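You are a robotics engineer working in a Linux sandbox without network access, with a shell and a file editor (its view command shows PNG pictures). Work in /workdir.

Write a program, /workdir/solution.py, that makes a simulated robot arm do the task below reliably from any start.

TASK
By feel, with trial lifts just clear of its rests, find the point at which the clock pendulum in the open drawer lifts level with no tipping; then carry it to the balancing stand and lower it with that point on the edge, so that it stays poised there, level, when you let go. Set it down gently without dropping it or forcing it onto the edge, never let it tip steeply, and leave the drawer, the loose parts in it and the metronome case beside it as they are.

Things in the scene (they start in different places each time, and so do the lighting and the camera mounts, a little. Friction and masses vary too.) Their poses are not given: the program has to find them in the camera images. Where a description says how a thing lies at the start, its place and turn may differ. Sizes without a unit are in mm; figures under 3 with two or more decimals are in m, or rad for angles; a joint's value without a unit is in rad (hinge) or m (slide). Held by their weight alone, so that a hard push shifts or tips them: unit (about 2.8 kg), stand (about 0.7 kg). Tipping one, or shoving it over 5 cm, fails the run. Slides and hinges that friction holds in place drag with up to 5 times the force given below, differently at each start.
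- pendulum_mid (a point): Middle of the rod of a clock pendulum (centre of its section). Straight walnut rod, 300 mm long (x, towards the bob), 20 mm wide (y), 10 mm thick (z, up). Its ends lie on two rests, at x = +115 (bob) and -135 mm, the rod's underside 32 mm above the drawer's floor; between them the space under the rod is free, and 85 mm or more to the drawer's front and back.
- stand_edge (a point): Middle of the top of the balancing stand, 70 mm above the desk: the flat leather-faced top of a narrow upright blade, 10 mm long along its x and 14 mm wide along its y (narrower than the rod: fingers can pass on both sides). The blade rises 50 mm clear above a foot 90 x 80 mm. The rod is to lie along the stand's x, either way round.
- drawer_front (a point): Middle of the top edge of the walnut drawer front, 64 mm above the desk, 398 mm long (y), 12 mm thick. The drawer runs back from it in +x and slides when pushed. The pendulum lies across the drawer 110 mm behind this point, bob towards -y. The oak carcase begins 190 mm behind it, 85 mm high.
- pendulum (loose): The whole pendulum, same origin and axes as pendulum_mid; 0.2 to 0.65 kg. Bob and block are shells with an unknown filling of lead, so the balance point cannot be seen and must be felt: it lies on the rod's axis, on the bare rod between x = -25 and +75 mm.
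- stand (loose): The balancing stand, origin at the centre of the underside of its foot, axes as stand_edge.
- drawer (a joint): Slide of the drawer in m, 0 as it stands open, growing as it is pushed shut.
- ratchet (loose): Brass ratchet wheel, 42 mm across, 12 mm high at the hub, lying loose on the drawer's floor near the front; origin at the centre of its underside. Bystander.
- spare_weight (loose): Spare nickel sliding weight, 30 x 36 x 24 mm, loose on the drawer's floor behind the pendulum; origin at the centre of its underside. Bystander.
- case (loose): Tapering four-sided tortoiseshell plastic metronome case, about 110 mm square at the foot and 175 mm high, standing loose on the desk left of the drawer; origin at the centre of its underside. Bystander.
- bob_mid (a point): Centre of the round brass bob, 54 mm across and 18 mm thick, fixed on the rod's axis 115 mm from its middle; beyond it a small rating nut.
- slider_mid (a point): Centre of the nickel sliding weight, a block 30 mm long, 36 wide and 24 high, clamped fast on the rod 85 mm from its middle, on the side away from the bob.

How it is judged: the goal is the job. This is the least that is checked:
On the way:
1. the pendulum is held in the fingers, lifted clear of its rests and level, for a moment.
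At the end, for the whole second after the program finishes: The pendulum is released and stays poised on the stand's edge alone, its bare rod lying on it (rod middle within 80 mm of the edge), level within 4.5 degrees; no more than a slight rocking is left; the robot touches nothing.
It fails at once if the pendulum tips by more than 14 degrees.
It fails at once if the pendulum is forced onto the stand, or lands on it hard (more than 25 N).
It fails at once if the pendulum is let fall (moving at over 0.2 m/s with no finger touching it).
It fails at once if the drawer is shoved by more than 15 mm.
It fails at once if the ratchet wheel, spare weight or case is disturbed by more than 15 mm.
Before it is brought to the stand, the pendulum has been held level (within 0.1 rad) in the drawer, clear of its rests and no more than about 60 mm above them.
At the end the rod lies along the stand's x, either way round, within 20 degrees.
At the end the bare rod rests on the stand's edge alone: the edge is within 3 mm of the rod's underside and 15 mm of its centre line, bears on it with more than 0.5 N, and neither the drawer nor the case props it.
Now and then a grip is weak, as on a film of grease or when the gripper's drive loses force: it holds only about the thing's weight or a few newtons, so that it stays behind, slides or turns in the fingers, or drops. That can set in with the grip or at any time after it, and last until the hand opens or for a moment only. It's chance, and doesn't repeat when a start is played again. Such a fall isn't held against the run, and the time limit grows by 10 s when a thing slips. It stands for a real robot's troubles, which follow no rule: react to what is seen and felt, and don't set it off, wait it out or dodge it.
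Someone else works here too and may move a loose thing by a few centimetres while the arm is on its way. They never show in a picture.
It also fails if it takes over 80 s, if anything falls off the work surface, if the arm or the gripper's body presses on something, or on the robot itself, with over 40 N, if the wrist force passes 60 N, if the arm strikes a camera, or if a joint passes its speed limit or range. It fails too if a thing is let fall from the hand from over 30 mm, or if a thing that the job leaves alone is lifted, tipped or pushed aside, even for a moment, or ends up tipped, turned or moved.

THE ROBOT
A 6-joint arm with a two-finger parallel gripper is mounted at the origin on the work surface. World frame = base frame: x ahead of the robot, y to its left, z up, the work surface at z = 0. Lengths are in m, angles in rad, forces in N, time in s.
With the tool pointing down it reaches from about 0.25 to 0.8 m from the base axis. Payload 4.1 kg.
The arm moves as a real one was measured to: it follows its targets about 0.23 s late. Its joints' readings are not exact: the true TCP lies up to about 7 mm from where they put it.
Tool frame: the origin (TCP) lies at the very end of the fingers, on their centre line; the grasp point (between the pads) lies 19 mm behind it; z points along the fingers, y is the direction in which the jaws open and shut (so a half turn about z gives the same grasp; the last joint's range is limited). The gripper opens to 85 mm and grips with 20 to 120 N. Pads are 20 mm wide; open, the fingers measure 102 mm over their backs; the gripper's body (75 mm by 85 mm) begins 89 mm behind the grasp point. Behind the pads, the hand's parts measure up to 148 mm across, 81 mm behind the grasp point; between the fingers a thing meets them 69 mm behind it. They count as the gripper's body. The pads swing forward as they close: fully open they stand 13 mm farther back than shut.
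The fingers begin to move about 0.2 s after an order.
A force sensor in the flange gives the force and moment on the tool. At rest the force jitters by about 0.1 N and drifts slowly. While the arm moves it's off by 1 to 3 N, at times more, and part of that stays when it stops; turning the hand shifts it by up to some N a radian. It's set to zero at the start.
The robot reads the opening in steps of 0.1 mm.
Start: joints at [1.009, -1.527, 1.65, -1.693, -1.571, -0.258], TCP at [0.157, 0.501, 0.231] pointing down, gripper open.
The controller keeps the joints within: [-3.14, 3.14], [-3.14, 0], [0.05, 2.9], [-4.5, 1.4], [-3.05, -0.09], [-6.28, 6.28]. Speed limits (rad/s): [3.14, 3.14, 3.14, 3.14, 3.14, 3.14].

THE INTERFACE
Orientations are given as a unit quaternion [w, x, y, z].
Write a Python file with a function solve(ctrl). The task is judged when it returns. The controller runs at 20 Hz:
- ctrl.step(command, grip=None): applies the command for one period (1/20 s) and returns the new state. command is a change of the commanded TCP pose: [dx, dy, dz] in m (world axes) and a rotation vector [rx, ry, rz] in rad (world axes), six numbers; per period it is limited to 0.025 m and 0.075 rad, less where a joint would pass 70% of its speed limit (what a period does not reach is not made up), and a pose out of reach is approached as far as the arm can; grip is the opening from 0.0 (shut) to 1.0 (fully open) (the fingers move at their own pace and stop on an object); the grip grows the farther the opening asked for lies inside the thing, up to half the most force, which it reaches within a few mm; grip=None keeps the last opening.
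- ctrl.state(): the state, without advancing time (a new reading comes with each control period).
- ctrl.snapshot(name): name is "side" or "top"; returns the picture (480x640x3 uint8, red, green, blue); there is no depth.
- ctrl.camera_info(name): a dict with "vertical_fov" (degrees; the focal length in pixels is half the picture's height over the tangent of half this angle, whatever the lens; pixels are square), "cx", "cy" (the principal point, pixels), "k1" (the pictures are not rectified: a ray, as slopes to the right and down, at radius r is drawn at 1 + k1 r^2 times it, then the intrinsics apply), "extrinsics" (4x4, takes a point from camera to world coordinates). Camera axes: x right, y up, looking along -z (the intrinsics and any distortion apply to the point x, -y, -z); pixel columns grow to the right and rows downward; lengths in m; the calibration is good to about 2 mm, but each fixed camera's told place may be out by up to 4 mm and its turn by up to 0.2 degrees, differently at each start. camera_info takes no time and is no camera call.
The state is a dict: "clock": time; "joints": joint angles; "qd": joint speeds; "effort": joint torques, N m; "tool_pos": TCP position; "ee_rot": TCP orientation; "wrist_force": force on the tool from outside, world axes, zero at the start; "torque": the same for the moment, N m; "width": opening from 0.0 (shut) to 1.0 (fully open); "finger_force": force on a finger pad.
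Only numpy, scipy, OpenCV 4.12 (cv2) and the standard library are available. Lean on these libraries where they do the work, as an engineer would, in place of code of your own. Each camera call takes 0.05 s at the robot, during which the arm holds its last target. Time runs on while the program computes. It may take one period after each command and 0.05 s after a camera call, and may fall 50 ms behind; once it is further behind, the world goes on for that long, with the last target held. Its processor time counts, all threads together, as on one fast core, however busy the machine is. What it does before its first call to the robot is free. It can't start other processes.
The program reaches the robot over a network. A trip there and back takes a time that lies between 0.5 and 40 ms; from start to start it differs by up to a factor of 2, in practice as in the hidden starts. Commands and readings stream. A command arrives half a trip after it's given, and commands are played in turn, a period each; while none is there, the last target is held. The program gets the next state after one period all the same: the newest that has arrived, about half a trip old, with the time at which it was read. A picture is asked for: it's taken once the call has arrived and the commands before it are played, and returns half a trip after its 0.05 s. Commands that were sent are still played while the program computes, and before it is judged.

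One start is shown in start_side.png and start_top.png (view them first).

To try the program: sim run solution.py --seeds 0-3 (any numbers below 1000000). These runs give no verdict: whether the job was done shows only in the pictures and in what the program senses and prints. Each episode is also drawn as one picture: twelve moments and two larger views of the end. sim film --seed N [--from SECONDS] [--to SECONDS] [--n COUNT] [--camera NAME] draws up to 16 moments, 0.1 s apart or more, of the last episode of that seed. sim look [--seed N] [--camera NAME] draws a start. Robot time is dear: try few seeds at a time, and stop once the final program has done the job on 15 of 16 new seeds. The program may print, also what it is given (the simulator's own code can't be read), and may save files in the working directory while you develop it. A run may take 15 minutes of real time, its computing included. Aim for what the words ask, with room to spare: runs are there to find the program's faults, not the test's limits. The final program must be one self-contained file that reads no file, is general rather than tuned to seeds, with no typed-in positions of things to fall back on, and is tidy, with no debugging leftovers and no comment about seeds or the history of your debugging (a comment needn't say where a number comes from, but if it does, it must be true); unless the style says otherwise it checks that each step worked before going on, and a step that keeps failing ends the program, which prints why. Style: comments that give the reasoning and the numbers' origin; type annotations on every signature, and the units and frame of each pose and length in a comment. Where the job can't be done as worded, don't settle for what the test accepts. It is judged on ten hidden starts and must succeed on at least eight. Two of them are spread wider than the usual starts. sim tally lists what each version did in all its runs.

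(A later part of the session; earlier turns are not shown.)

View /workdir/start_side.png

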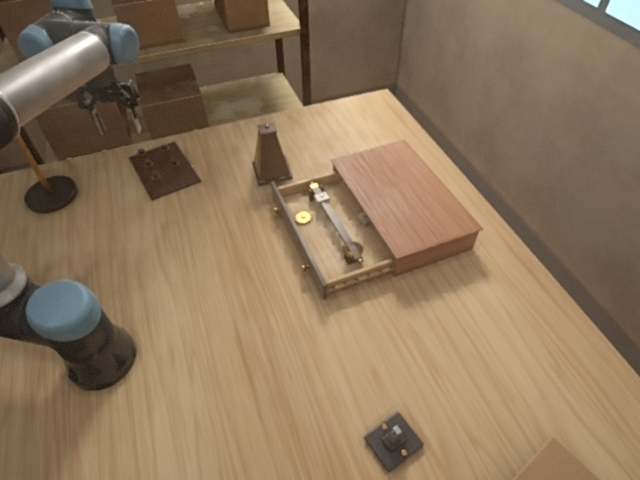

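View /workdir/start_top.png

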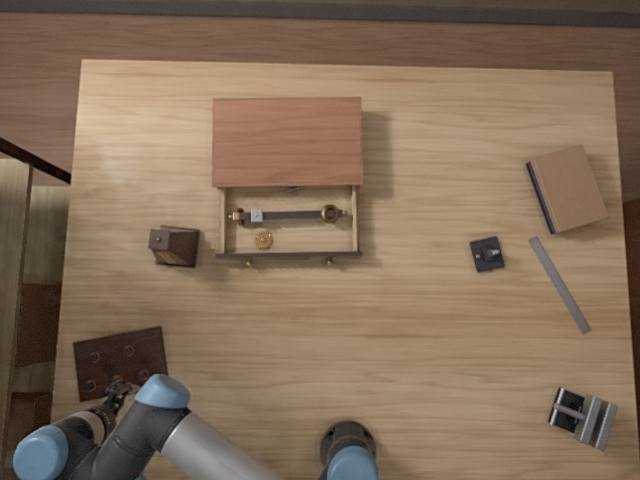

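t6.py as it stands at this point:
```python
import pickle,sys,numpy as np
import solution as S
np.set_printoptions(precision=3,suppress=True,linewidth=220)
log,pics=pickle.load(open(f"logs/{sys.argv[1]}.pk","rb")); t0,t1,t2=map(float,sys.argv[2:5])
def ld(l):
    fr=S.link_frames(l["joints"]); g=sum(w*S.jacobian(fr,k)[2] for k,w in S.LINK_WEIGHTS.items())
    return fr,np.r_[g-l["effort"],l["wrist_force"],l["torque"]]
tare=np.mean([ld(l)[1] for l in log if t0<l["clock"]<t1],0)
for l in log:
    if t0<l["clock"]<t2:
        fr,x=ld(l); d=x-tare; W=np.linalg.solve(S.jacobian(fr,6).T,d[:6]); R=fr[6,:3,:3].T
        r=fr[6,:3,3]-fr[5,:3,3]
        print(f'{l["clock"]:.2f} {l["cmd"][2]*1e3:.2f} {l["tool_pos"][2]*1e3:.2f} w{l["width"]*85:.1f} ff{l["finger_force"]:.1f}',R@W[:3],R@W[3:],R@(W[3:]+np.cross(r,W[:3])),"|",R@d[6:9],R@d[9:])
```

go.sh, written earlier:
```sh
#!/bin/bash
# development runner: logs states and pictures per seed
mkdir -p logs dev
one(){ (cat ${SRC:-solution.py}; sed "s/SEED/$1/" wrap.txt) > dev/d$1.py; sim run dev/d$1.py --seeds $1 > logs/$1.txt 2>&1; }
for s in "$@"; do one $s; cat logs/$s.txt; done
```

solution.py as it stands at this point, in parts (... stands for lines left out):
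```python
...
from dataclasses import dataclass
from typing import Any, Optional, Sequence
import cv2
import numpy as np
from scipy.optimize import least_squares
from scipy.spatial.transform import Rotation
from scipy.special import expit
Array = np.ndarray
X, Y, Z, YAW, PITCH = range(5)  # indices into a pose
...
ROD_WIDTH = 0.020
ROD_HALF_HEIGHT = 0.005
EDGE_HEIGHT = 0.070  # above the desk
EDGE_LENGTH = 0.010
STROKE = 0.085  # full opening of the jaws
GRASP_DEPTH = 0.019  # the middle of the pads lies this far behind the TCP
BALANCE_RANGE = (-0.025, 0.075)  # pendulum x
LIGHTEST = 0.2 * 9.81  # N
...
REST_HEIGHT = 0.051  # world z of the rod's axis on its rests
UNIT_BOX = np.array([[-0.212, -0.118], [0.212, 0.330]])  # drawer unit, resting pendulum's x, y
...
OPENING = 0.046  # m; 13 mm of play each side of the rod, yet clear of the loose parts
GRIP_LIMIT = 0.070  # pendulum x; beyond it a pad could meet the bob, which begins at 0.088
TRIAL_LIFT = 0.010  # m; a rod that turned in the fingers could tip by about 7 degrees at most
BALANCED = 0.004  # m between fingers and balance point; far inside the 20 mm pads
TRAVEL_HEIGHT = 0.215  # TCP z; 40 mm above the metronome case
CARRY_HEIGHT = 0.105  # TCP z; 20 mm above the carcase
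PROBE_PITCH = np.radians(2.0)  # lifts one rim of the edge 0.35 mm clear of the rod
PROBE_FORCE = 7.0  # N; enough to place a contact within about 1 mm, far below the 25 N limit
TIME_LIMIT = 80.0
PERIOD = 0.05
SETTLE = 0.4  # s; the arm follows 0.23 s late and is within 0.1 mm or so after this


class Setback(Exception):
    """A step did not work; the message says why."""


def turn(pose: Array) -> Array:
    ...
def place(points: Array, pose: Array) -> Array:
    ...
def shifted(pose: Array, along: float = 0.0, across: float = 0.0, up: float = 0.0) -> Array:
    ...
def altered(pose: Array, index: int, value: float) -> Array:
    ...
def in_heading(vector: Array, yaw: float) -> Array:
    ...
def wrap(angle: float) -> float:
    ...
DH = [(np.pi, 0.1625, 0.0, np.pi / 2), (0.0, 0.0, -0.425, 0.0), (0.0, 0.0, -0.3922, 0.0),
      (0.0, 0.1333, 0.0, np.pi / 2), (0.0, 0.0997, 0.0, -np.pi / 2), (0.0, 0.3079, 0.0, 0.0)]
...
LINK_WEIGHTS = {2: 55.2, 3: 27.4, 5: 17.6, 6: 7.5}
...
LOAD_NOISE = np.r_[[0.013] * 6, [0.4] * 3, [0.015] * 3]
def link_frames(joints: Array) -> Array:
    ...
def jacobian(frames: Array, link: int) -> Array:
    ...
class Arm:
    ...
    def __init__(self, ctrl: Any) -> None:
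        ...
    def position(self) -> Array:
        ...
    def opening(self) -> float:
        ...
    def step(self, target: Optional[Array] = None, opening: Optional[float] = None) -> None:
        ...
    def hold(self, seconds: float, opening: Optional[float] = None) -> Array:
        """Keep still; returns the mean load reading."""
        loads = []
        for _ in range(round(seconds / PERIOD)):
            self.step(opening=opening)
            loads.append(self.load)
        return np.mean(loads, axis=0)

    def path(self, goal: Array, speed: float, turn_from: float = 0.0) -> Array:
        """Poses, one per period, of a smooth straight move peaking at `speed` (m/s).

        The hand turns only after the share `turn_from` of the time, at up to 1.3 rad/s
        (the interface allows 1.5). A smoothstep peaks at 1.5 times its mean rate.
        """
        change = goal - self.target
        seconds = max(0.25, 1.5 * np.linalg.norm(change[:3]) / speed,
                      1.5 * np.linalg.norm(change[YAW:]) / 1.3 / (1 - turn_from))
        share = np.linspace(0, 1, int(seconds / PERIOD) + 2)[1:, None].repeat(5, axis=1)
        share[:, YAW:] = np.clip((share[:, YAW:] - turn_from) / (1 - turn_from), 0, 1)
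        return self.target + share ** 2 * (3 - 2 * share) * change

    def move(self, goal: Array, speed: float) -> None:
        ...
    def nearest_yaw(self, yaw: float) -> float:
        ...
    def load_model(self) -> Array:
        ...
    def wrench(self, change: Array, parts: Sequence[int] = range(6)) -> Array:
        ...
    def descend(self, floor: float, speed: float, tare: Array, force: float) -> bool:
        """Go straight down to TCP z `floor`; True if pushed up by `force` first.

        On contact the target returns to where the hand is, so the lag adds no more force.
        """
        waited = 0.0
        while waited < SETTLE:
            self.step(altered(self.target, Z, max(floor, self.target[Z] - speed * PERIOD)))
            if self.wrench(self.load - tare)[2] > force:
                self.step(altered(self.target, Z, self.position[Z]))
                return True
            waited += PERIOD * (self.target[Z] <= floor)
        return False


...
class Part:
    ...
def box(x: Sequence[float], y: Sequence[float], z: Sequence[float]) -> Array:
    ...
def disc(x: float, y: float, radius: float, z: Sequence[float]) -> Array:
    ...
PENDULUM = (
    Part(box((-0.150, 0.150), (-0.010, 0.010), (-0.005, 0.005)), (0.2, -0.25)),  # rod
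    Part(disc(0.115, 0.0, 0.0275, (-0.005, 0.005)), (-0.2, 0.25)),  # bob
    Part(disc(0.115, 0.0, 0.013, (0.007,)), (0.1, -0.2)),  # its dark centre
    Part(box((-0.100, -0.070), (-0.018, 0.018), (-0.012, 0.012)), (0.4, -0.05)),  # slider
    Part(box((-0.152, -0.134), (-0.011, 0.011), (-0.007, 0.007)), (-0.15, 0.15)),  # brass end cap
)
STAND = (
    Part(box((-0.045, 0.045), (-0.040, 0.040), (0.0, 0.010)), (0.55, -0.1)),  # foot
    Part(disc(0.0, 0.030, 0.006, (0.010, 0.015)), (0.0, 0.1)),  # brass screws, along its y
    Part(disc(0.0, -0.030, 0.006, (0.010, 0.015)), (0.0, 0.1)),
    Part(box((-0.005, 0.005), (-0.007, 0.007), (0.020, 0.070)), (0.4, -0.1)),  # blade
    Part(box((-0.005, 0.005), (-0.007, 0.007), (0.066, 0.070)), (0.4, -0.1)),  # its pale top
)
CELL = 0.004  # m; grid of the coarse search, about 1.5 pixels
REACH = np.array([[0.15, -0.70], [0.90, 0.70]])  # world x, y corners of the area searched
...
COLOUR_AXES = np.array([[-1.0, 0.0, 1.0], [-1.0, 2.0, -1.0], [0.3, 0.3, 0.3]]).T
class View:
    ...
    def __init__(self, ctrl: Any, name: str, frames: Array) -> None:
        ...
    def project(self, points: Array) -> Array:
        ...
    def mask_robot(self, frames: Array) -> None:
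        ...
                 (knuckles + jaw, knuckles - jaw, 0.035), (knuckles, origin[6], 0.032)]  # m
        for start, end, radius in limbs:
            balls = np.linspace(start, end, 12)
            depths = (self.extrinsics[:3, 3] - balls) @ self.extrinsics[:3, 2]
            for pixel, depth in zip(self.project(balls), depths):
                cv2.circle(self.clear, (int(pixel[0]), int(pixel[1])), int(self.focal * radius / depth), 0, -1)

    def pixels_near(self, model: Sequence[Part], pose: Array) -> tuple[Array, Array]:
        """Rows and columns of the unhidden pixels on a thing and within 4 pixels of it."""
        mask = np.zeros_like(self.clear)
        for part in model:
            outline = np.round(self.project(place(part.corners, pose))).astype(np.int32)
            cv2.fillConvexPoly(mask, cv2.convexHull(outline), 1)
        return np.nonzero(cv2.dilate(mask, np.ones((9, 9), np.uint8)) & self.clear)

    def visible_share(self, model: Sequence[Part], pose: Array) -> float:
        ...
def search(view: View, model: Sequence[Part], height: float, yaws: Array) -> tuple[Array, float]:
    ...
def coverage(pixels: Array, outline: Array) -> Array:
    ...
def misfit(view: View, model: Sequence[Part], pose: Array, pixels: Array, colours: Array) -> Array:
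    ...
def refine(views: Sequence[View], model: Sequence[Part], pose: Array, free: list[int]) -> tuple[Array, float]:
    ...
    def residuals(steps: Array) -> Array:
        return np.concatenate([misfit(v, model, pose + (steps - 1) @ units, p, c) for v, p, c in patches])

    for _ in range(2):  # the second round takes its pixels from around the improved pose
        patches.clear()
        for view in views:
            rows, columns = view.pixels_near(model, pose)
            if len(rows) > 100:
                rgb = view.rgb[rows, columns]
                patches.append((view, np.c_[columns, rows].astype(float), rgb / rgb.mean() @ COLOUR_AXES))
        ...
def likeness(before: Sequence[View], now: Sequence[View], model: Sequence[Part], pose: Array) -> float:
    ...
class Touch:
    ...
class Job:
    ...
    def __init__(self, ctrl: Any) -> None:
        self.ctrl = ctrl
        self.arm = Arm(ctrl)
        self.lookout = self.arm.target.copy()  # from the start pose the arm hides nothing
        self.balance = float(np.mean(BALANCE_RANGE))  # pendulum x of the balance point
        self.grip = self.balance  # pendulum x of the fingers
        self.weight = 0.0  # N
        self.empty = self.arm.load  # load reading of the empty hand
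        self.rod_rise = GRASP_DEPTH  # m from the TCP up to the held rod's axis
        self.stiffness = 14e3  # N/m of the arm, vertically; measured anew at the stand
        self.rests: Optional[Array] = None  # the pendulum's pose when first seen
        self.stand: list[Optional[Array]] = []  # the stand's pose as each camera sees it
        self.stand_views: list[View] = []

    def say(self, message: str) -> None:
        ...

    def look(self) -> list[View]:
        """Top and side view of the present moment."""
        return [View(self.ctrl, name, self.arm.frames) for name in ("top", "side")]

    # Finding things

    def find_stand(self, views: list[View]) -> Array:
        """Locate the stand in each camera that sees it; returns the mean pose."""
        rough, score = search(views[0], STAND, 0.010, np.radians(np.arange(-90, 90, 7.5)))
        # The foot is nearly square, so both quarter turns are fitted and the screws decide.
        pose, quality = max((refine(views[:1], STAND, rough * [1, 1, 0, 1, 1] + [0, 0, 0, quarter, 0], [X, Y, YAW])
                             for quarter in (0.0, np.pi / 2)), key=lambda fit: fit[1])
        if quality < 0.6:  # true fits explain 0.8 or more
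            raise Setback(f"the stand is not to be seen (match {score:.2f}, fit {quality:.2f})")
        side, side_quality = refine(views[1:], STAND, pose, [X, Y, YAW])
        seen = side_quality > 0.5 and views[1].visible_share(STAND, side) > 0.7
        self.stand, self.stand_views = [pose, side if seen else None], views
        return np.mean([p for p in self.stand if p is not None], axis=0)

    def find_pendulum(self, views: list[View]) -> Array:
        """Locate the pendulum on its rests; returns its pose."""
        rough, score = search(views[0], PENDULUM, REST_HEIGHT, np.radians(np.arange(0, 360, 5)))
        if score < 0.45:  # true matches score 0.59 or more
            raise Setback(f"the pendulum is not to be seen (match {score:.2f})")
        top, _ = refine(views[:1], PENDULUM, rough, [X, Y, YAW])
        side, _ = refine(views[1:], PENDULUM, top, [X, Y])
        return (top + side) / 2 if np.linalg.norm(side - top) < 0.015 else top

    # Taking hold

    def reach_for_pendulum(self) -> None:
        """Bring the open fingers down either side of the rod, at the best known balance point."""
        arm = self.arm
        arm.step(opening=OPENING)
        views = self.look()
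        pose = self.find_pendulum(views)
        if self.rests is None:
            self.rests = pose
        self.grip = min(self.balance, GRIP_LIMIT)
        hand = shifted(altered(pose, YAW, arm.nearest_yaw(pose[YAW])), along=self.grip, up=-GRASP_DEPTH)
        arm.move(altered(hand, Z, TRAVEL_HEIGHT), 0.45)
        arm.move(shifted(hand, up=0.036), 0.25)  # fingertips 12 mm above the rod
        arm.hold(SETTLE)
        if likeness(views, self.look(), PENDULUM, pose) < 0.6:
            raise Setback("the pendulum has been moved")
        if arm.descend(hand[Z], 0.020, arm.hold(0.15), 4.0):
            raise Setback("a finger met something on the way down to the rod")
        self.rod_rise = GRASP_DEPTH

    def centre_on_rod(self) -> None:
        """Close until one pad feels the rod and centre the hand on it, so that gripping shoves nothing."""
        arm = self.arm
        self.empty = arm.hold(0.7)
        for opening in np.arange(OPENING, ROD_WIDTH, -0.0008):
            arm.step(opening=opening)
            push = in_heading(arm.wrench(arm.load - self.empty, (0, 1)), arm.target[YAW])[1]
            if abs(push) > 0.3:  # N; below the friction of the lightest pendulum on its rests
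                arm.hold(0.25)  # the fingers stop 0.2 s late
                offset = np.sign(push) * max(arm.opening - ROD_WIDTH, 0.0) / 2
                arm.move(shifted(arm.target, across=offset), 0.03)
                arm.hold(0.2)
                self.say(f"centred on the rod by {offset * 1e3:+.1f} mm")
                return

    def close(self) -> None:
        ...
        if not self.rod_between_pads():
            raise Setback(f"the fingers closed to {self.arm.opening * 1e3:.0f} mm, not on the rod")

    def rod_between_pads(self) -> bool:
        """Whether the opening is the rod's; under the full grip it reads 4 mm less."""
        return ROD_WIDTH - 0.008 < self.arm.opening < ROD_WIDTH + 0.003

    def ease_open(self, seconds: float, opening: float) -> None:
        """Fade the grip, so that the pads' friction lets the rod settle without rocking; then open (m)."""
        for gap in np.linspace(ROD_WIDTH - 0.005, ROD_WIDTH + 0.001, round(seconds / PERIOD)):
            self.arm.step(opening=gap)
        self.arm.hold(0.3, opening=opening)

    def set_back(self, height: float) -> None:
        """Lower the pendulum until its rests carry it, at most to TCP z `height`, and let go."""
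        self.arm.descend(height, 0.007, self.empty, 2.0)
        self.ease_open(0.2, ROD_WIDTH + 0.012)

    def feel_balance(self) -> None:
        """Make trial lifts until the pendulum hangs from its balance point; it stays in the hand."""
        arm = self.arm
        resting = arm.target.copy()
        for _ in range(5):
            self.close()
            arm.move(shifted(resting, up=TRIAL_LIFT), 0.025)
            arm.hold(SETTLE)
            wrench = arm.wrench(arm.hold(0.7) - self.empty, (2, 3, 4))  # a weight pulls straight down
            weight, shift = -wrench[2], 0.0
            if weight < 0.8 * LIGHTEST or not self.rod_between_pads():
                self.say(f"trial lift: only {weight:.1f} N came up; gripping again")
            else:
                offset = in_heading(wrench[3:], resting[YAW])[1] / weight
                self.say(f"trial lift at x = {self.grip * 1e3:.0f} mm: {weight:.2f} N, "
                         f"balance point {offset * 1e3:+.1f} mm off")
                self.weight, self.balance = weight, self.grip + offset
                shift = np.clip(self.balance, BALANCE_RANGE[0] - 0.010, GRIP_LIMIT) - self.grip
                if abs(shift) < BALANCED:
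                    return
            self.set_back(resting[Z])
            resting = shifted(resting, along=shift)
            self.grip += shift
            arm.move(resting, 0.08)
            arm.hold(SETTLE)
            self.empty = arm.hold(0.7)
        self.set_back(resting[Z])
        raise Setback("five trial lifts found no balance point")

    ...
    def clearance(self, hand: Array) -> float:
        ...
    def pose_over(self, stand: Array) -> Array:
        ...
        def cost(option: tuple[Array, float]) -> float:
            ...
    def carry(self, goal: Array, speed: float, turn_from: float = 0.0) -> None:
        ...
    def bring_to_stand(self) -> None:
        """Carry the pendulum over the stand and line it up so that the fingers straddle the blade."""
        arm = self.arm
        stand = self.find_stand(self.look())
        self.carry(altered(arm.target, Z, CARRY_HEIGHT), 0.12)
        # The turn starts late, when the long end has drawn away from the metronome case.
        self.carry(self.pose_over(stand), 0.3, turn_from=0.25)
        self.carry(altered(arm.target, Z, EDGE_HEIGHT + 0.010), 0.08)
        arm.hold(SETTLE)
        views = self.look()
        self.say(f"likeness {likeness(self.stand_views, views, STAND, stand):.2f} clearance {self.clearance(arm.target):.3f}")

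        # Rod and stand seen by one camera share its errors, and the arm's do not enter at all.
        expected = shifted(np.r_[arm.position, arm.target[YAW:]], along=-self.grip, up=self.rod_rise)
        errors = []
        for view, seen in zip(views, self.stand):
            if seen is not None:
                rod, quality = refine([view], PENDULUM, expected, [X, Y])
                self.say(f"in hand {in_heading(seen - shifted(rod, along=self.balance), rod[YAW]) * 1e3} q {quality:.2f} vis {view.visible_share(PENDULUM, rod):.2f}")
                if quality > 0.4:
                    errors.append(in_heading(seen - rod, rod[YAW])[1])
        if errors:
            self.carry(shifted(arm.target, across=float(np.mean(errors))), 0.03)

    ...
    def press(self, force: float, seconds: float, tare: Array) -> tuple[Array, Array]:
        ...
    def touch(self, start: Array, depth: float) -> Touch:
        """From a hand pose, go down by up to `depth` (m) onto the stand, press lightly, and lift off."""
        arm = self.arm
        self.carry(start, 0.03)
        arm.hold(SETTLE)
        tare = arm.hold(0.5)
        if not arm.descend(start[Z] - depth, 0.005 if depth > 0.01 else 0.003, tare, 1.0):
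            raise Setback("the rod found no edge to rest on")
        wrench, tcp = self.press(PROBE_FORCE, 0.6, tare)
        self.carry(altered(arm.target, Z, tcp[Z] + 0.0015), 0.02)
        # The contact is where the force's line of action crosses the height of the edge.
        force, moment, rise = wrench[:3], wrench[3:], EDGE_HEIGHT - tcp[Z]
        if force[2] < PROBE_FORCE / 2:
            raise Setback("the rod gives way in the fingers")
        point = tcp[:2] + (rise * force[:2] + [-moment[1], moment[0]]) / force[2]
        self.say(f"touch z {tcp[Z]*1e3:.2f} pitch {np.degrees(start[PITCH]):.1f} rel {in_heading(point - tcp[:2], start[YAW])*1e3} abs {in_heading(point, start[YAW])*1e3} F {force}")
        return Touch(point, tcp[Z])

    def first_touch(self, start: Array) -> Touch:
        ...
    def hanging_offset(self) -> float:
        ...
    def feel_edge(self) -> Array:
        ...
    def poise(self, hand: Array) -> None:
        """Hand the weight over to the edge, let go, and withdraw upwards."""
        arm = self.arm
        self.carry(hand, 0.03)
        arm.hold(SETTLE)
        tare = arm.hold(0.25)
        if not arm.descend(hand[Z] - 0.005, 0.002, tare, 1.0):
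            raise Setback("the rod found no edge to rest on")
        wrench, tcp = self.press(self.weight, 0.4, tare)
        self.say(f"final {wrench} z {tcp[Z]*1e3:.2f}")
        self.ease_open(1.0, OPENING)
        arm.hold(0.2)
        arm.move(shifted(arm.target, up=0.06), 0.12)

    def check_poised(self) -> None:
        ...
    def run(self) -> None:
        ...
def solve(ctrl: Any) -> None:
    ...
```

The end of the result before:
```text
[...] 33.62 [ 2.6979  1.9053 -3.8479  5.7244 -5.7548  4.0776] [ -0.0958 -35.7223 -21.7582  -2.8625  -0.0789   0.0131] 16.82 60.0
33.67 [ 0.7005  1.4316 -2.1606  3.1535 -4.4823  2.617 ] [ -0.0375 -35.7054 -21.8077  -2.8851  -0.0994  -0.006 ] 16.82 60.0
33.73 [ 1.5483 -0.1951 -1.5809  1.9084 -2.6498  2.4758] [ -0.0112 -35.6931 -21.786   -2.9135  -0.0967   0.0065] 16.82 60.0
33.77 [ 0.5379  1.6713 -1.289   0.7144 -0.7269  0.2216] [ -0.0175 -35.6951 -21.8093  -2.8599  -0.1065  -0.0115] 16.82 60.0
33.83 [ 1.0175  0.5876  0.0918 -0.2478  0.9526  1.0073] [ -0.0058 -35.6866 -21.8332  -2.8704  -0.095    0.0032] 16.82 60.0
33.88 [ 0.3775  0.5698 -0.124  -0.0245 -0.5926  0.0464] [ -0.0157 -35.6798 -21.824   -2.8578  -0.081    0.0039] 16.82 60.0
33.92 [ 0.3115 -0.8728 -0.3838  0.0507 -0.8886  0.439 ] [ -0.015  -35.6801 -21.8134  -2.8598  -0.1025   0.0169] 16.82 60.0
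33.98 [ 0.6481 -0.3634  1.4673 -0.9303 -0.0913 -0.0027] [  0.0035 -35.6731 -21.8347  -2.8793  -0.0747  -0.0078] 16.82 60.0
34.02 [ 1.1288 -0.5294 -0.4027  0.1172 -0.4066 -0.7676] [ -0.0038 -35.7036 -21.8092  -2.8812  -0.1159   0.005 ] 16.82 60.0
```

```bash
cd /workdir; cat > ed.py <<'E'
s=open("solution.py").read()
def rep(a,b,n=1):
    global s
    assert s.count(a)>=1,a
    if n==1: assert s.count(a)==1,("multi",a)
    s=s.replace(a,b)
def between(a,b,new):
    global s
    i=s.index(a); j=s.index(b,i); s=s[:i]+new+s[j:]
def save(): open("solution.py","w").write(s)
E
cat > p1.py <<'E'
from ed import *
rep("SETTLE = 0.4  # s; the arm follows 0.23 s late and is within 0.1 mm or so after this\n","")
rep("        while waited < SETTLE:","        while waited < 0.35:  # the arm follows 0.23 s late")
rep("        arm.hold(SETTLE)\n","        arm.settle()\n",0)
rep('''    def path(self, goal''','''    def settle(self) -> None:
        """Wait until the arm is so still that braking no longer shows in the joint torques."""
        for _ in range(30):
            self.step()
            if np.abs(self.state["qd"]).max() < 0.005:  # rad/s; the readings jitter by 0.001
                break
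        self.hold(0.2)

    def path(self, goal''')
rep('''    def pixels_near(''','''    def mask_thing(self, model: Sequence[Part], pose: Array) -> None:
        """Count the pixels on and around a thing as hidden."""
        self.clear[self.pixels_near(model, pose)] = 0

    def pixels_near(''')
between("    def find_stand(","    def find_pendulum(",'''    def find_stand(self, views: list[View]) -> Array:
        """Locate the stand in each camera that sees it; returns the mean pose."""
        found: list[Optional[Array]] = []
        for view in views:
            rough, _ = search(view, STAND, 0.010, np.radians(np.arange(-90, 90, 7.5)))
            # The foot is nearly square, so both quarter turns are fitted and the screws decide.
            starts = [np.array([*rough[:2], 0.0, rough[YAW] + quarter, 0.0]) for quarter in (0.0, np.pi / 2)]
            pose, quality = max((refine([view], STAND, start, [X, Y, YAW]) for start in starts),
                                key=lambda fit: fit[1])
            self.say(f"stand {pose[:2]*1e3} {np.degrees(pose[YAW]):.1f} m {_:.2f} q {quality:.2f} vis {view.visible_share(STAND, pose):.2f}")
            # In open view, true fits explain 0.6 or more.
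            found.append(pose if quality > 0.55 and view.visible_share(STAND, pose) > 0.8 else None)
        seen = [pose for pose in found if pose is not None]
        if not seen:
            raise Setback("the stand is not to be seen")
        if len(seen) == 2:
            self.camera_gap = (found[1] - found[0]) * [1, 1, 0, 0, 0]
        elif self.camera_gap is not None:
            found = [seen[0], seen[0] + self.camera_gap] if found[1] is None else [seen[0] - self.camera_gap, seen[0]]
        self.stand, self.stand_views = found, views
        return np.r_[np.mean([pose[:3] for pose in found if pose is not None], axis=0), seen[0][YAW:]]

''')
rep("        self.stand_views: list[View] = []\n","        self.stand_views: list[View] = []\n        self.camera_gap: Optional[Array] = None  # a pose seen from the side less the same from the top\n")
rep("            self.rests = pose\n","            self.rests = pose\n            self.find_stand(views)\n")
rep('''        self.say(f"likeness {likeness(self.stand_views, views, STAND, stand):.2f} clearance {self.clearance(arm.target):.3f}")
''','')
rep("        if errors:\n",'''        for view in views:
            view.mask_thing(PENDULUM, expected)
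        self.say(f"likeness {likeness(self.stand_views, views, STAND, stand):.2f} clearance {self.clearance(arm.target):.3f}")
        if errors:
''')
rep('''        if likeness(views, self.look(), PENDULUM, pose) < 0.6:''','''        alike = likeness(views, self.look(), PENDULUM, pose)
        self.say(f"pend {pose[:3]*1e3} alike {alike:.2f}")
        if alike < 0.6:''')
rep("np.arange(OPENING, ROD_WIDTH, -0.0008):","np.arange(OPENING, ROD_WIDTH - 0.003, -0.001):")
rep("            if abs(push) > 0.3:  # N;","            if abs(push) > 0.3 and arm.opening > ROD_WIDTH:  # N;")
between("    def ease_open(","    def feel_balance(",'''    def ease_open(self, seconds: float, opening: float) -> None:
        """Fade the grip, so that the pads' friction lets the rod settle without rocking; then open (m).

        The pads draw back about 0.4 mm as they unload, and the arm goes down by as much.
        """
        steps = round(seconds / PERIOD)
        for gap in np.linspace(ROD_WIDTH - 0.0035, ROD_WIDTH + 0.0005, steps):
            self.arm.step(shifted(self.arm.target, up=-0.0004 / steps), gap)
        self.arm.hold(0.3, opening)

    def set_back(self, height: float) -> None:
        """Lower the pendulum until its rests carry it, at most to TCP z `height`, and let go."""
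        self.arm.descend(height, 0.008, self.empty, 2.0)
        self.ease_open(0.25, ROD_WIDTH + 0.012)

''')
rep("self.press(self.weight, 0.4, tare)","self.press(self.weight + 1.0, 0.4, tare)")
rep('''        self.carry(altered(arm.target, Z, tcp[Z] + 0.0015), 0.02)''','''        self.carry(altered(arm.target, Z, tcp[Z] + 0.0015), 0.02)
        arm.hold(0.1)''')
save()
E
python3 p1.py; ./go.sh 0 3 1
```

```text
seed 0: ran (49.16 s, 2.03 s of it while the program computed)
  peaks (forces smoothed over 0.04 s; joint_speed as a share of its limit): {'wrist_N': 4.85, 'joint_speed': 0.34}
  printed:
      0.1 s  stand [ 459.63 -332.81] 19.2 m 0.65 q 0.90 vis 1.00
      0.1 s  stand [ 455.14 -335.02] 19.6 m 0.73 q 0.87 vis 1.00
      5.0 s  pend [547.33 197.42  51.  ] alike 0.94
     12.0 s  trial lift at x = 25 mm: 4.15 N, balance point +20.6 mm off
     18.3 s  trial lift at x = 46 mm: 4.23 N, balance point -2.2 mm off
     18.3 s  stand [ 459.7 -332.8] 19.2 m 0.65 q 0.90 vis 1.00
     18.3 s  stand [ 455.18 -334.99] 19.6 m 0.73 q 0.87 vis 1.00
     23.5 s  in hand [-2.73  2.9 ] q 0.70 vis 0.33
     23.5 s  in hand [-0.17  1.43] q 0.49 vis 0.85
     23.5 s  likeness 0.97 clearance 0.244
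     31.9 s  touch z 56.04 pitch 2.0 rel [-4.85 -3.63] abs [-314.68  464.42] F [-1.2   0.99  7.14]
     35.3 s  touch z 56.45 pitch 2.0 rel [-0.02  2.34] abs [-319.84  470.35] F [-1.31  1.22  6.9 ]
     35.3 s  level -0.34 k 11031
     38.8 s  touch z 56.58 pitch -2.3 rel [-5.61  1.08] abs [-325.47  469.09] F [-0.97  1.18  6.72]
     40.6 s  span 5.6 mid -2.8 hang -2.6 drawer -2.2 sag [ 0.11 -0.29]
     43.0 s  final [-0.86  0.83  4.98 -0.02 -0.05 -0.  ] z 56.51
     47.6 s  end [-2.03  1.56 -4.49] yaw 0.2 pitch 2.2 q 0.47
seed 0 drawn, picture: /workdir/pics/film_26_0.png
1 run
seed 3: ran (40.11 s, 1.72 s of it while the program computed)
  peaks (forces smoothed over 0.04 s; joint_speed as a share of its limit): {'wrist_N': 5.68, 'joint_speed': 0.3}; upsets: ['stand was moved 25 mm at 4.3 s']
  printed:
      0.1 s  stand [ 539.53 -171.04] -7.3 m 0.64 q 0.94 vis 1.00
      0.1 s  stand [ 539.18 -169.75] -7.8 m 0.67 q 0.89 vis 1.00
      5.2 s  pend [654.07 118.59  51.  ] alike 0.90
     12.1 s  trial lift at x = 25 mm: 5.09 N, balance point +18.8 mm off
     18.4 s  trial lift at x = 44 mm: 5.20 N, balance point +1.6 mm off
     18.4 s  stand [215.34 202.82] 92.1 m 0.42 q 0.15 vis 1.00
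     18.4 s  stand [ 526.54 -147.98] -7.5 m 0.65 q 0.91 vis 1.00
     23.2 s  in hand [1.01 0.4 ] q 0.78 vis 0.33
     23.2 s  in hand [0.04 1.28] q 0.45 vis 0.93
     23.2 s  likeness 0.98 clearance 0.026
     31.8 s  touch z 55.35 pitch 2.0 rel [ 0.57 -2.31] abs [-532.65   76.71] F [-1.31  0.61  6.75]
     35.2 s  touch z 55.75 pitch 2.0 rel [ 2.61 -1.22] abs [-540.6    77.78] F [-1.43  0.73  6.64]
     35.2 s  level -0.30 k 11557
     38.8 s  touch z 55.76 pitch -2.3 rel [-1.93 -2.12] abs [-545.17   76.9 ] F [-0.9   0.51  6.17]
     38.8 s  giving up: the edge felt 5 mm long
seed 3 drawn, picture: /workdir/pics/film_27_3.png
1 run
seed 1: ran (49.28 s, 1.96 s of it while the program computed)
  peaks (forces smoothed over 0.04 s; joint_speed as a share of its limit): {'wrist_N': 6.07, 'joint_speed': 0.43}
  printed:
      0.1 s  stand [ 461.53 -285.22] 24.6 m 0.63 q 0.88 vis 1.00
      0.1 s  stand [ 466.46 -293.66] 24.7 m 0.71 q 0.81 vis 1.00
      4.7 s  pend [544.61 246.09  51.  ] alike 0.95
      9.8 s  centred on the rod by +0.5 mm
     12.2 s  trial lift at x = 25 mm: 5.48 N, balance point +19.6 mm off
     18.1 s  trial lift at x = 45 mm: 5.53 N, balance point +0.4 mm off
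     18.1 s  stand [ 461.52 -285.21] 24.6 m 0.63 q 0.88 vis 1.00
     18.1 s  stand [ 466.43 -293.64] 24.7 m 0.71 q 0.81 vis 1.00
     23.5 s  in hand [-5.96  4.93] q 0.61 vis 0.33
     23.5 s  in hand [-4.3   4.35] q 0.46 vis 0.88
     23.5 s  likeness 0.99 clearance 0.236
     32.0 s  touch z 55.70 pitch 2.0 rel [-4.89 -6.53] abs [-296.41  454.49] F [-0.92  0.63  6.9 ]
     35.3 s  touch z 56.11 pitch 2.0 rel [-0.88  1.41] abs [-302.37  462.38] F [-1.29  0.96  6.71]
     35.3 s  level -0.37 k 11672
     38.7 s  touch z 56.35 pitch -2.4 rel [-7.06 -0.1 ] abs [-308.59  460.86] F [-0.85  0.93  6.29]
     40.5 s  span 6.2 mid -3.9 hang 1.1 drawer 0.4 sag [ 0.12 -0.38]
     43.2 s  final [-0.88  0.8   6.11 -0.01 -0.03  0.  ] z 56.17
     47.7 s  end [ -1.94   4.25 -17.57] yaw -0.1 pitch 3.1 q 0.36
seed 1 drawn, picture: /workdir/pics/film_28_1.png
1 run
```

View /workdir/pics/film_28_1.png

```bash
cd /workdir; python3 t6.py 1 36.6 37.0 38.4 | cut -c1-150 | tail -22;  python3 t6.py 1 41.3 41.7 45.2 | cut -c1-110 | tail -55
```

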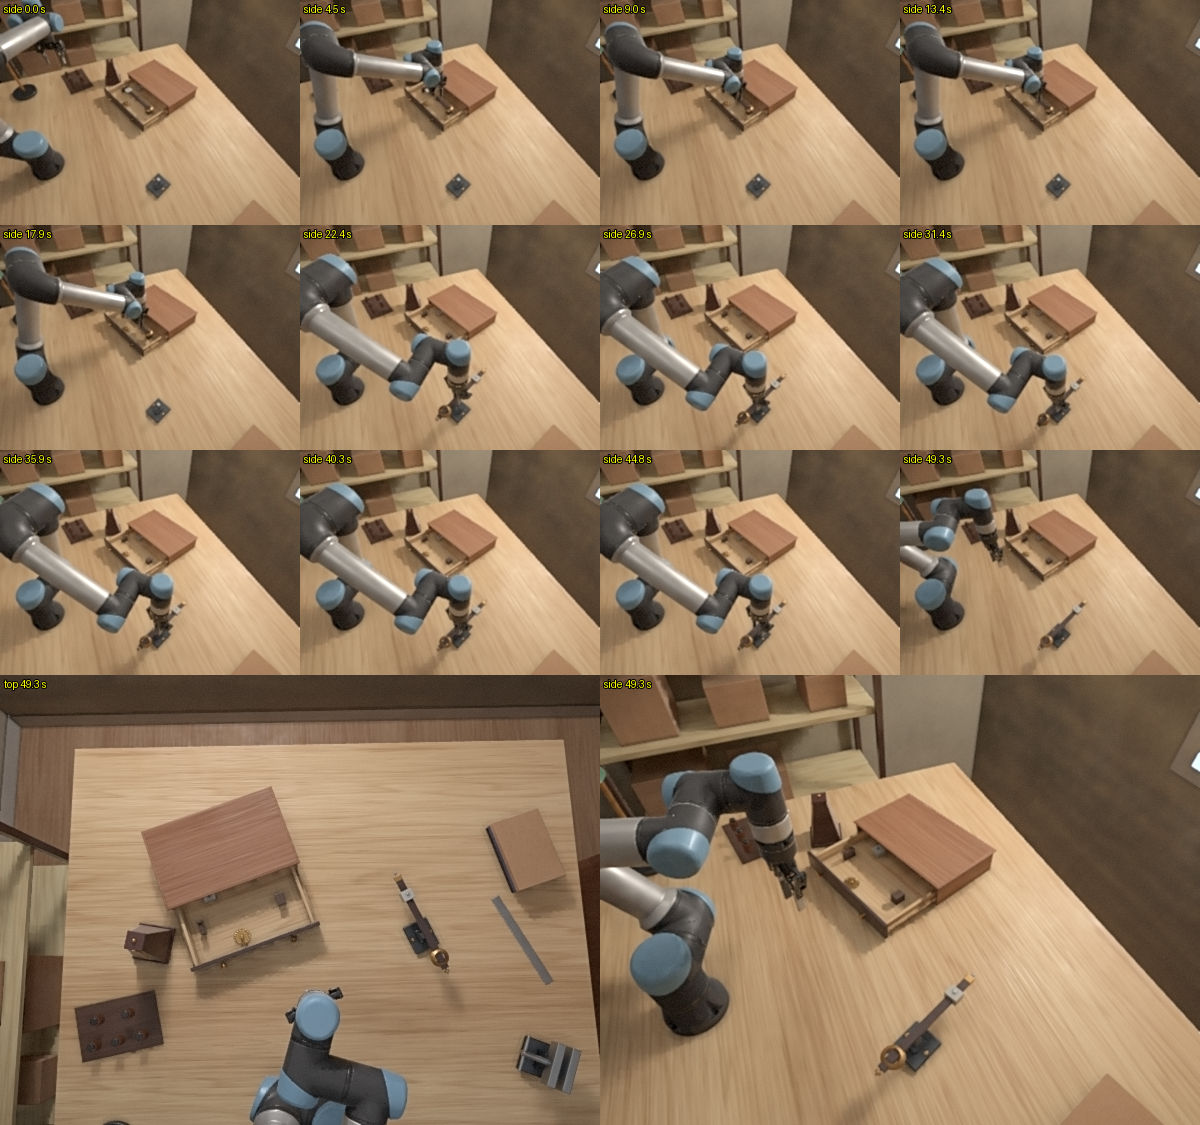

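```text
37.33 56.41 56.60 w16.8 ff60.2 [-0.072  0.034  0.023] [ 0.033  0.029 -0.007] [ 0.023  0.007 -0.007] | [-0.057 -0.235  0.132] [-0.014  0.001 -0.003]
37.38 56.26 56.50 w16.8 ff60.4 [-0.231  0.161 -1.601] [ 0.011 -0.012 -0.011] [-0.038 -0.083 -0.011] | [-0.306 -0.333 -1.495] [-0.046 -0.1   -0.003]
37.43 56.50 56.45 w16.8 ff60.5 [-0.544  0.324 -3.   ] [0.061 0.016 0.   ] [-0.039 -0.151  0.   ] | [-0.577  0.163 -3.022] [-0.043 -0.152 -0.002]
37.48 56.37 56.42 w16.8 ff60.6 [-0.699  0.335 -3.889] [0.04  0.05  0.009] [-0.063 -0.165  0.009] | [-0.485 -0.122 -3.921] [-0.093 -0.221 -0.003]
37.53 56.37 56.40 w16.8 ff60.7 [-0.814  0.392 -4.581] [0.025 0.003 0.015] [-0.095 -0.248  0.015] | [-0.665  0.12  -4.467] [-0.111 -0.236  0.016]
37.58 56.37 56.39 w16.8 ff60.7 [-0.875  0.477 -4.993] [0.072 0.013 0.019] [-0.075 -0.257  0.019] | [-0.769  0.11  -5.053] [-0.111 -0.271 -0.019]
37.63 56.37 56.37 w16.8 ff60.8 [-0.96   0.522 -5.339] [ 0.07   0.022 -0.016] [-0.091 -0.274 -0.016] | [-0.812  0.118 -5.257] [-0.118 -0.282 -0.014]
37.68 56.37 56.36 w16.8 ff60.8 [-1.052  0.497 -5.56 ] [ 0.011  0.04  -0.007] [-0.143 -0.284 -0.007] | [-0.854  0.104 -5.353] [-0.109 -0.297  0.007]
37.73 56.37 56.36 w16.8 ff60.8 [-0.964  0.563 -5.691] [ 0.066  0.022 -0.004] [-0.107 -0.275 -0.004] | [-1.058  0.172 -5.721] [-0.124 -0.31  -0.003]
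37.78 56.36 56.37 w16.8 ff60.8 [-1.027  0.54  -5.837] [0.044 0.02  0.   ] [-0.123 -0.296  0.   ] | [-0.877  0.037 -6.057] [-0.125 -0.303 -0.004]
37.83 56.35 56.35 w16.8 ff60.9 [-1.135  0.63  -5.922] [ 0.103  0.056 -0.013] [-0.091 -0.293 -0.013] | [-0.91   0.35  -5.961] [-0.134 -0.334  0.001]
37.88 56.34 56.35 w16.8 ff60.9 [-1.122  0.645 -6.048] [ 0.047  0.024 -0.019] [-0.152 -0.321 -0.019] | [-0.838  0.126 -6.028] [-0.147 -0.322  0.031]
37.93 56.34 56.35 w16.8 ff60.9 [-1.191  0.6   -6.219] [ 0.042 -0.     0.007] [-0.143 -0.367  0.007] | [-1.158  0.225 -6.023] [-0.15  -0.347  0.015]
37.98 56.33 56.35 w16.8 ff60.9 [-1.185  0.617 -6.263] [ 0.045  0.01  -0.017] [-0.145 -0.355 -0.017] | [-1.026  0.29  -6.032] [-0.149 -0.366  0.006]
38.03 56.32 56.34 w16.8 ff60.9 [-1.287  0.672 -6.345] [ 0.039  0.029 -0.014] [-0.168 -0.368 -0.014] | [-0.826  0.446 -6.176] [-0.161 -0.368  0.02 ]
38.08 56.32 56.35 w16.8 ff60.9 [-1.29   0.665 -6.454] [ 0.047  0.018 -0.002] [-0.158 -0.379 -0.002] | [-1.156  0.288 -6.27 ] [-0.157 -0.351 -0.018]
38.13 56.31 56.34 w16.8 ff60.9 [-1.283  0.749 -6.507] [ 0.071  0.018 -0.03 ] [-0.159 -0.377 -0.03 ] | [-1.185  0.176 -6.116] [-0.171 -0.39   0.005]
38.18 56.31 56.34 w16.8 ff60.9 [-1.293  0.735 -6.469] [0.043 0.051 0.004] [-0.183 -0.347  0.004] | [-1.182  0.158 -6.186] [-0.154 -0.387  0.001]
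38.23 56.31 56.34 w16.8 ff60.9 [-1.375  0.723 -6.574] [ 0.072  0.058 -0.   ] [-0.151 -0.365 -0.   ] | [-1.18   0.094 -6.285] [-0.169 -0.408 -0.01 ]
38.28 56.30 56.35 w16.8 ff60.9 [-1.341  0.69  -6.605] [ 0.051  0.043 -0.005] [-0.162 -0.37  -0.005] | [-1.086  0.382 -6.676] [-0.184 -0.387  0.02 ]
38.33 56.30 56.34 w16.8 ff60.9 [-1.384  0.691 -6.803] [ 0.028  0.018 -0.005] [-0.185 -0.408 -0.005] | [-1.415  0.42  -6.639] [-0.16  -0.397  0.002]
38.38 56.42 56.34 w16.8 ff60.9 [-1.257  0.678 -6.764] [0.045 0.002 0.003] [-0.164 -0.385  0.003] | [-1.356  0.239 -6.66 ] [-0.168 -0.403  0.012]
42.48 56.27 56.25 w16.8 ff60.4 [-0.401  0.199 -2.514] [ 0.021 -0.003  0.017] [-0.041 -0.127  0.017] | [-0.607 
42.53 56.19 56.23 w16.8 ff60.5 [-0.635  0.284 -3.386] [ 0.014  0.036 -0.015] [-0.073 -0.159 -0.015] | [-0.572 
42.58 56.19 56.22 w16.8 ff60.6 [-0.781  0.318 -4.237] [-0.008  0.002  0.012] [-0.106 -0.239  0.012] | [-0.759 
42.63 56.19 56.20 w16.8 ff60.7 [-0.874  0.508 -4.766] [ 0.066  0.042 -0.016] [-0.09  -0.227 -0.016] | [-0.684 
42.68 56.19 56.19 w16.8 ff60.7 [-0.984  0.534 -5.23 ] [ 0.061  0.046 -0.015] [-0.103 -0.257 -0.015] | [-1.012 
42.73 56.19 56.19 w16.8 ff60.8 [-0.922  0.471 -5.574] [ 0.019  0.015 -0.016] [-0.126 -0.269 -0.016] | [-1.291 
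42.78 56.19 56.18 w16.8 ff60.8 [-1.042  0.49  -5.787] [0.029 0.028 0.008] [-0.122 -0.293  0.008] | [-0.608  0.
42.83 56.18 56.18 w16.8 ff60.8 [-1.092  0.518 -5.927] [0.02  0.02  0.015] [-0.14  -0.316  0.015] | [-1.213  0.
42.88 56.17 56.18 w16.8 ff60.8 [-1.077  0.466 -6.077] [0.001 0.002 0.004] [-0.142 -0.329  0.004] | [-0.926  0.
42.93 56.17 56.18 w16.8 ff60.8 [-1.095  0.468 -6.078] [0.024 0.037 0.009] [-0.12  -0.301  0.009] | [-1.021  0.
42.98 56.17 56.17 w16.8 ff60.8 [-1.122  0.571 -6.097] [ 0.043  0.063 -0.005] [-0.133 -0.282 -0.005] | [-1.263 
43.03 56.16 56.17 w16.8 ff60.8 [-1.073  0.46  -6.24 ] [ 0.006 -0.011 -0.011] [-0.135 -0.342 -0.011] | [-1.16  
43.08 56.16 56.17 w16.8 ff60.8 [-1.13   0.518 -6.336] [ 0.036 -0.002  0.014] [-0.124 -0.35   0.014] | [-1.181 
43.13 56.16 56.17 w16.8 ff60.8 [-1.262  0.571 -6.373] [0.035 0.06  0.008] [-0.141 -0.329  0.008] | [-1.027  0.
43.18 56.16 56.17 w16.8 ff60.8 [-1.247  0.55  -6.491] [-0.025  0.017  0.013] [-0.194 -0.367  0.013] | [-1.179 
43.23 56.14 56.17 w16.8 ff60.9 [-1.273  0.604 -6.504] [0.007 0.031 0.002] [-0.179 -0.36   0.002] | [-1.338  0.
43.28 56.12 56.17 w16.8 ff60.9 [-1.315  0.579 -6.522] [0.022 0.039 0.001] [-0.157 -0.366  0.001] | [-1.557  0.
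43.33 56.10 56.16 w16.8 ff60.9 [-1.22   0.622 -6.753] [-0.003 -0.022 -0.001] [-0.195 -0.398 -0.001] | [-1.421 
43.38 56.08 56.16 w16.8 ff60.9 [-1.364  0.66  -6.842] [0.003 0.039 0.002] [-0.2   -0.381  0.002] | [-1.308  0.
43.43 56.06 56.16 w16.8 ff60.9 [-1.302  0.589 -6.9  ] [-0.013  0.051  0.006] [-0.194 -0.35   0.006] | [-1.416 
43.48 56.04 56.15 w16.8 ff60.9 [-1.454  0.698 -6.991] [0.032 0.115 0.011] [-0.183 -0.332  0.011] | [-1.105  0.
43.53 56.02 56.13 w17.1 ff54.6 [-0.759  0.478 -5.855] [ 0.037  0.027 -0.001] [-0.11  -0.207 -0.001] | [-1.178 
43.58 56.00 56.10 w17.4 ff50.4 [-0.984  0.507 -6.335] [ 0.044  0.053 -0.002] [-0.112 -0.25  -0.002] | [-0.866 
43.63 55.98 56.08 w17.5 ff46.7 [-0.928  0.483 -6.317] [0.038 0.025 0.   ] [-0.111 -0.261  0.   ] | [-0.837  0.
43.68 55.96 56.05 w17.7 ff43.0 [-0.888  0.619 -6.223] [ 0.089  0.036 -0.025] [-0.101 -0.237 -0.025] | [-0.911 
43.73 55.94 56.03 w17.9 ff39.2 [-0.839  0.441 -6.261] [-0.001 -0.023  0.005] [-0.136 -0.281  0.005] | [-0.971 
43.78 55.92 56.00 w18.1 ff35.5 [-0.779  0.462 -6.107] [ 0.014 -0.016 -0.013] [-0.128 -0.256 -0.013] | [-1.069 
43.83 55.90 55.98 w18.2 ff31.7 [-0.815  0.501 -6.008] [ 0.072  0.004 -0.006] [-0.082 -0.247 -0.006] | [-0.833 
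43.88 55.88 55.96 w18.5 ff27.9 [-0.764  0.406 -5.89 ] [0.002 0.045 0.007] [-0.123 -0.191  0.007] | [-0.718  0.
43.93 55.86 55.93 w18.7 ff24.1 [-0.784  0.43  -5.885] [0.012 0.037 0.037] [-0.12  -0.204  0.037] | [-0.578  0.
43.98 55.84 55.91 w18.9 ff20.2 [-0.706  0.482 -5.716] [ 0.045  0.051 -0.009] [-0.104 -0.166 -0.009] | [-0.724 
44.03 55.82 55.88 w19.1 ff16.4 [-0.627  0.335 -5.637] [0.014 0.009 0.016] [-0.089 -0.184  0.016] | [-0.513  0.
44.08 55.80 55.86 w19.2 ff12.6 [-0.627  0.408 -5.526] [0.044 0.037 0.007] [-0.081 -0.156  0.007] | [-0.419  0.
44.13 55.78 55.83 w19.5 ff8.7 [-0.579  0.391 -5.469] [0.032 0.048 0.027] [-0.088 -0.131  0.027] | [-0.516  0.4
44.18 55.76 55.81 w19.6 ff5.0 [-0.507  0.298 -5.383] [0.026 0.019 0.043] [-0.066 -0.137  0.043] | [-0.678  0.4
44.23 55.76 55.79 w19.9 ff1.7 [-0.447  0.345 -5.295] [0.025 0.033 0.023] [-0.081 -0.105  0.023] | [-0.248  0.4
44.28 55.76 55.80 w20.1 ff0.0 [-0.124  0.097 -5.518] [0.026 0.03  0.007] [-0.004 -0.008  0.007] | [-0.028  0.0
44.33 55.76 55.80 w20.2 ff0.0 [ 0.097  0.014 -5.519] [ 0.014 -0.031  0.018] [ 0.01  -0.001  0.018] | [-0.012 -
44.38 55.76 55.78 w20.5 ff0.0 [-0.017  0.092 -5.486] [0.025 0.003 0.003] [-0.004 -0.002  0.003] | [-0.001 -0.0
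44.43 55.76 55.78 w25.2 ff0.0 [-0.049  0.094 -5.498] [0.015 0.001 0.008] [-0.014 -0.014  0.008] | [-0.011 -0.0
44.48 55.76 55.76 w32.6 ff0.0 [ 0.004  0.071 -5.512] [ 0.026 -0.011  0.012] [ 0.004 -0.01   0.012] | [ 0.278  
44.53 55.76 55.77 w40.1 ff0.0 [-0.128  0.043 -5.466] [-0.009  0.054  0.027] [-0.022  0.015  0.027] | [-0.104 -
44.58 55.76 55.77 w45.7 ff0.0 [ 0.018  0.077 -5.621] [-0.02  -0.018 -0.005] [-0.044 -0.012 -0.005] | [ 0.066  
44.63 55.76 55.77 w45.9 ff0.0 [-0.095  0.136 -5.471] [0.018 0.047 0.003] [-0.024  0.018  0.003] | [ 0.158  0.0
44.68 55.76 55.76 w45.9 ff0.0 [-0.047  0.04  -5.504] [-0.004  0.015  0.023] [-0.016  0.     0.023] | [ 0.182  
44.73 56.43 55.76 w45.9 ff0.0 [-0.07   0.139 -5.495] [ 0.024  0.031 -0.005] [-0.019  0.009 -0.005] | [ 0.223 -
44.78 58.34 55.79 w45.9 ff0.0 [-0.055  0.161 -4.796] [ 0.061  0.116 -0.007] [ 0.012  0.099 -0.007] | [ 0.141  
44.83 61.29 55.93 w45.9 ff0.0 [-0.034  0.241 -3.61 ] [ 0.111  0.192 -0.013] [ 0.037  0.182 -0.013] | [ 0.003  
44.88 65.13 56.48 w45.9 ff0.0 [ 0.089  0.214 -2.411] [ 0.187  0.316 -0.012] [ 0.121  0.344 -0.012] | [ 0.443  
44.93 69.67 57.58 w45.9 ff0.0 [-0.016  0.304 -1.819] [ 0.239  0.392 -0.004] [ 0.146  0.387 -0.004] | [ 0.274 -
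44.98 74.74 59.37 w45.9 ff0.0 [-0.135  0.292 -1.599] [0.23  0.462 0.018] [0.14  0.421 0.018] | [ 0.433  0.171 
45.03 80.16 61.89 w45.9 ff0.0 [-0.192  0.393 -1.666] [ 0.272  0.479 -0.021] [ 0.151  0.42  -0.021] | [ 0.186 -
45.08 85.76 65.09 w45.9 ff0.0 [-0.381  0.465 -2.124] [0.261 0.485 0.007] [0.118 0.368 0.007] | [-0.674  0.383 
45.13 91.35 68.91 w45.9 ff0.0 [-0.484  0.425 -2.651] [0.229 0.465 0.013] [0.098 0.316 0.013] | [-0.316 -0.22  
45.18 96.77 73.26 w45.9 ff0.0 [-0.571  0.55  -3.274] [ 0.247  0.436 -0.001] [ 0.077  0.261 -0.001] | [-0.474 -
```

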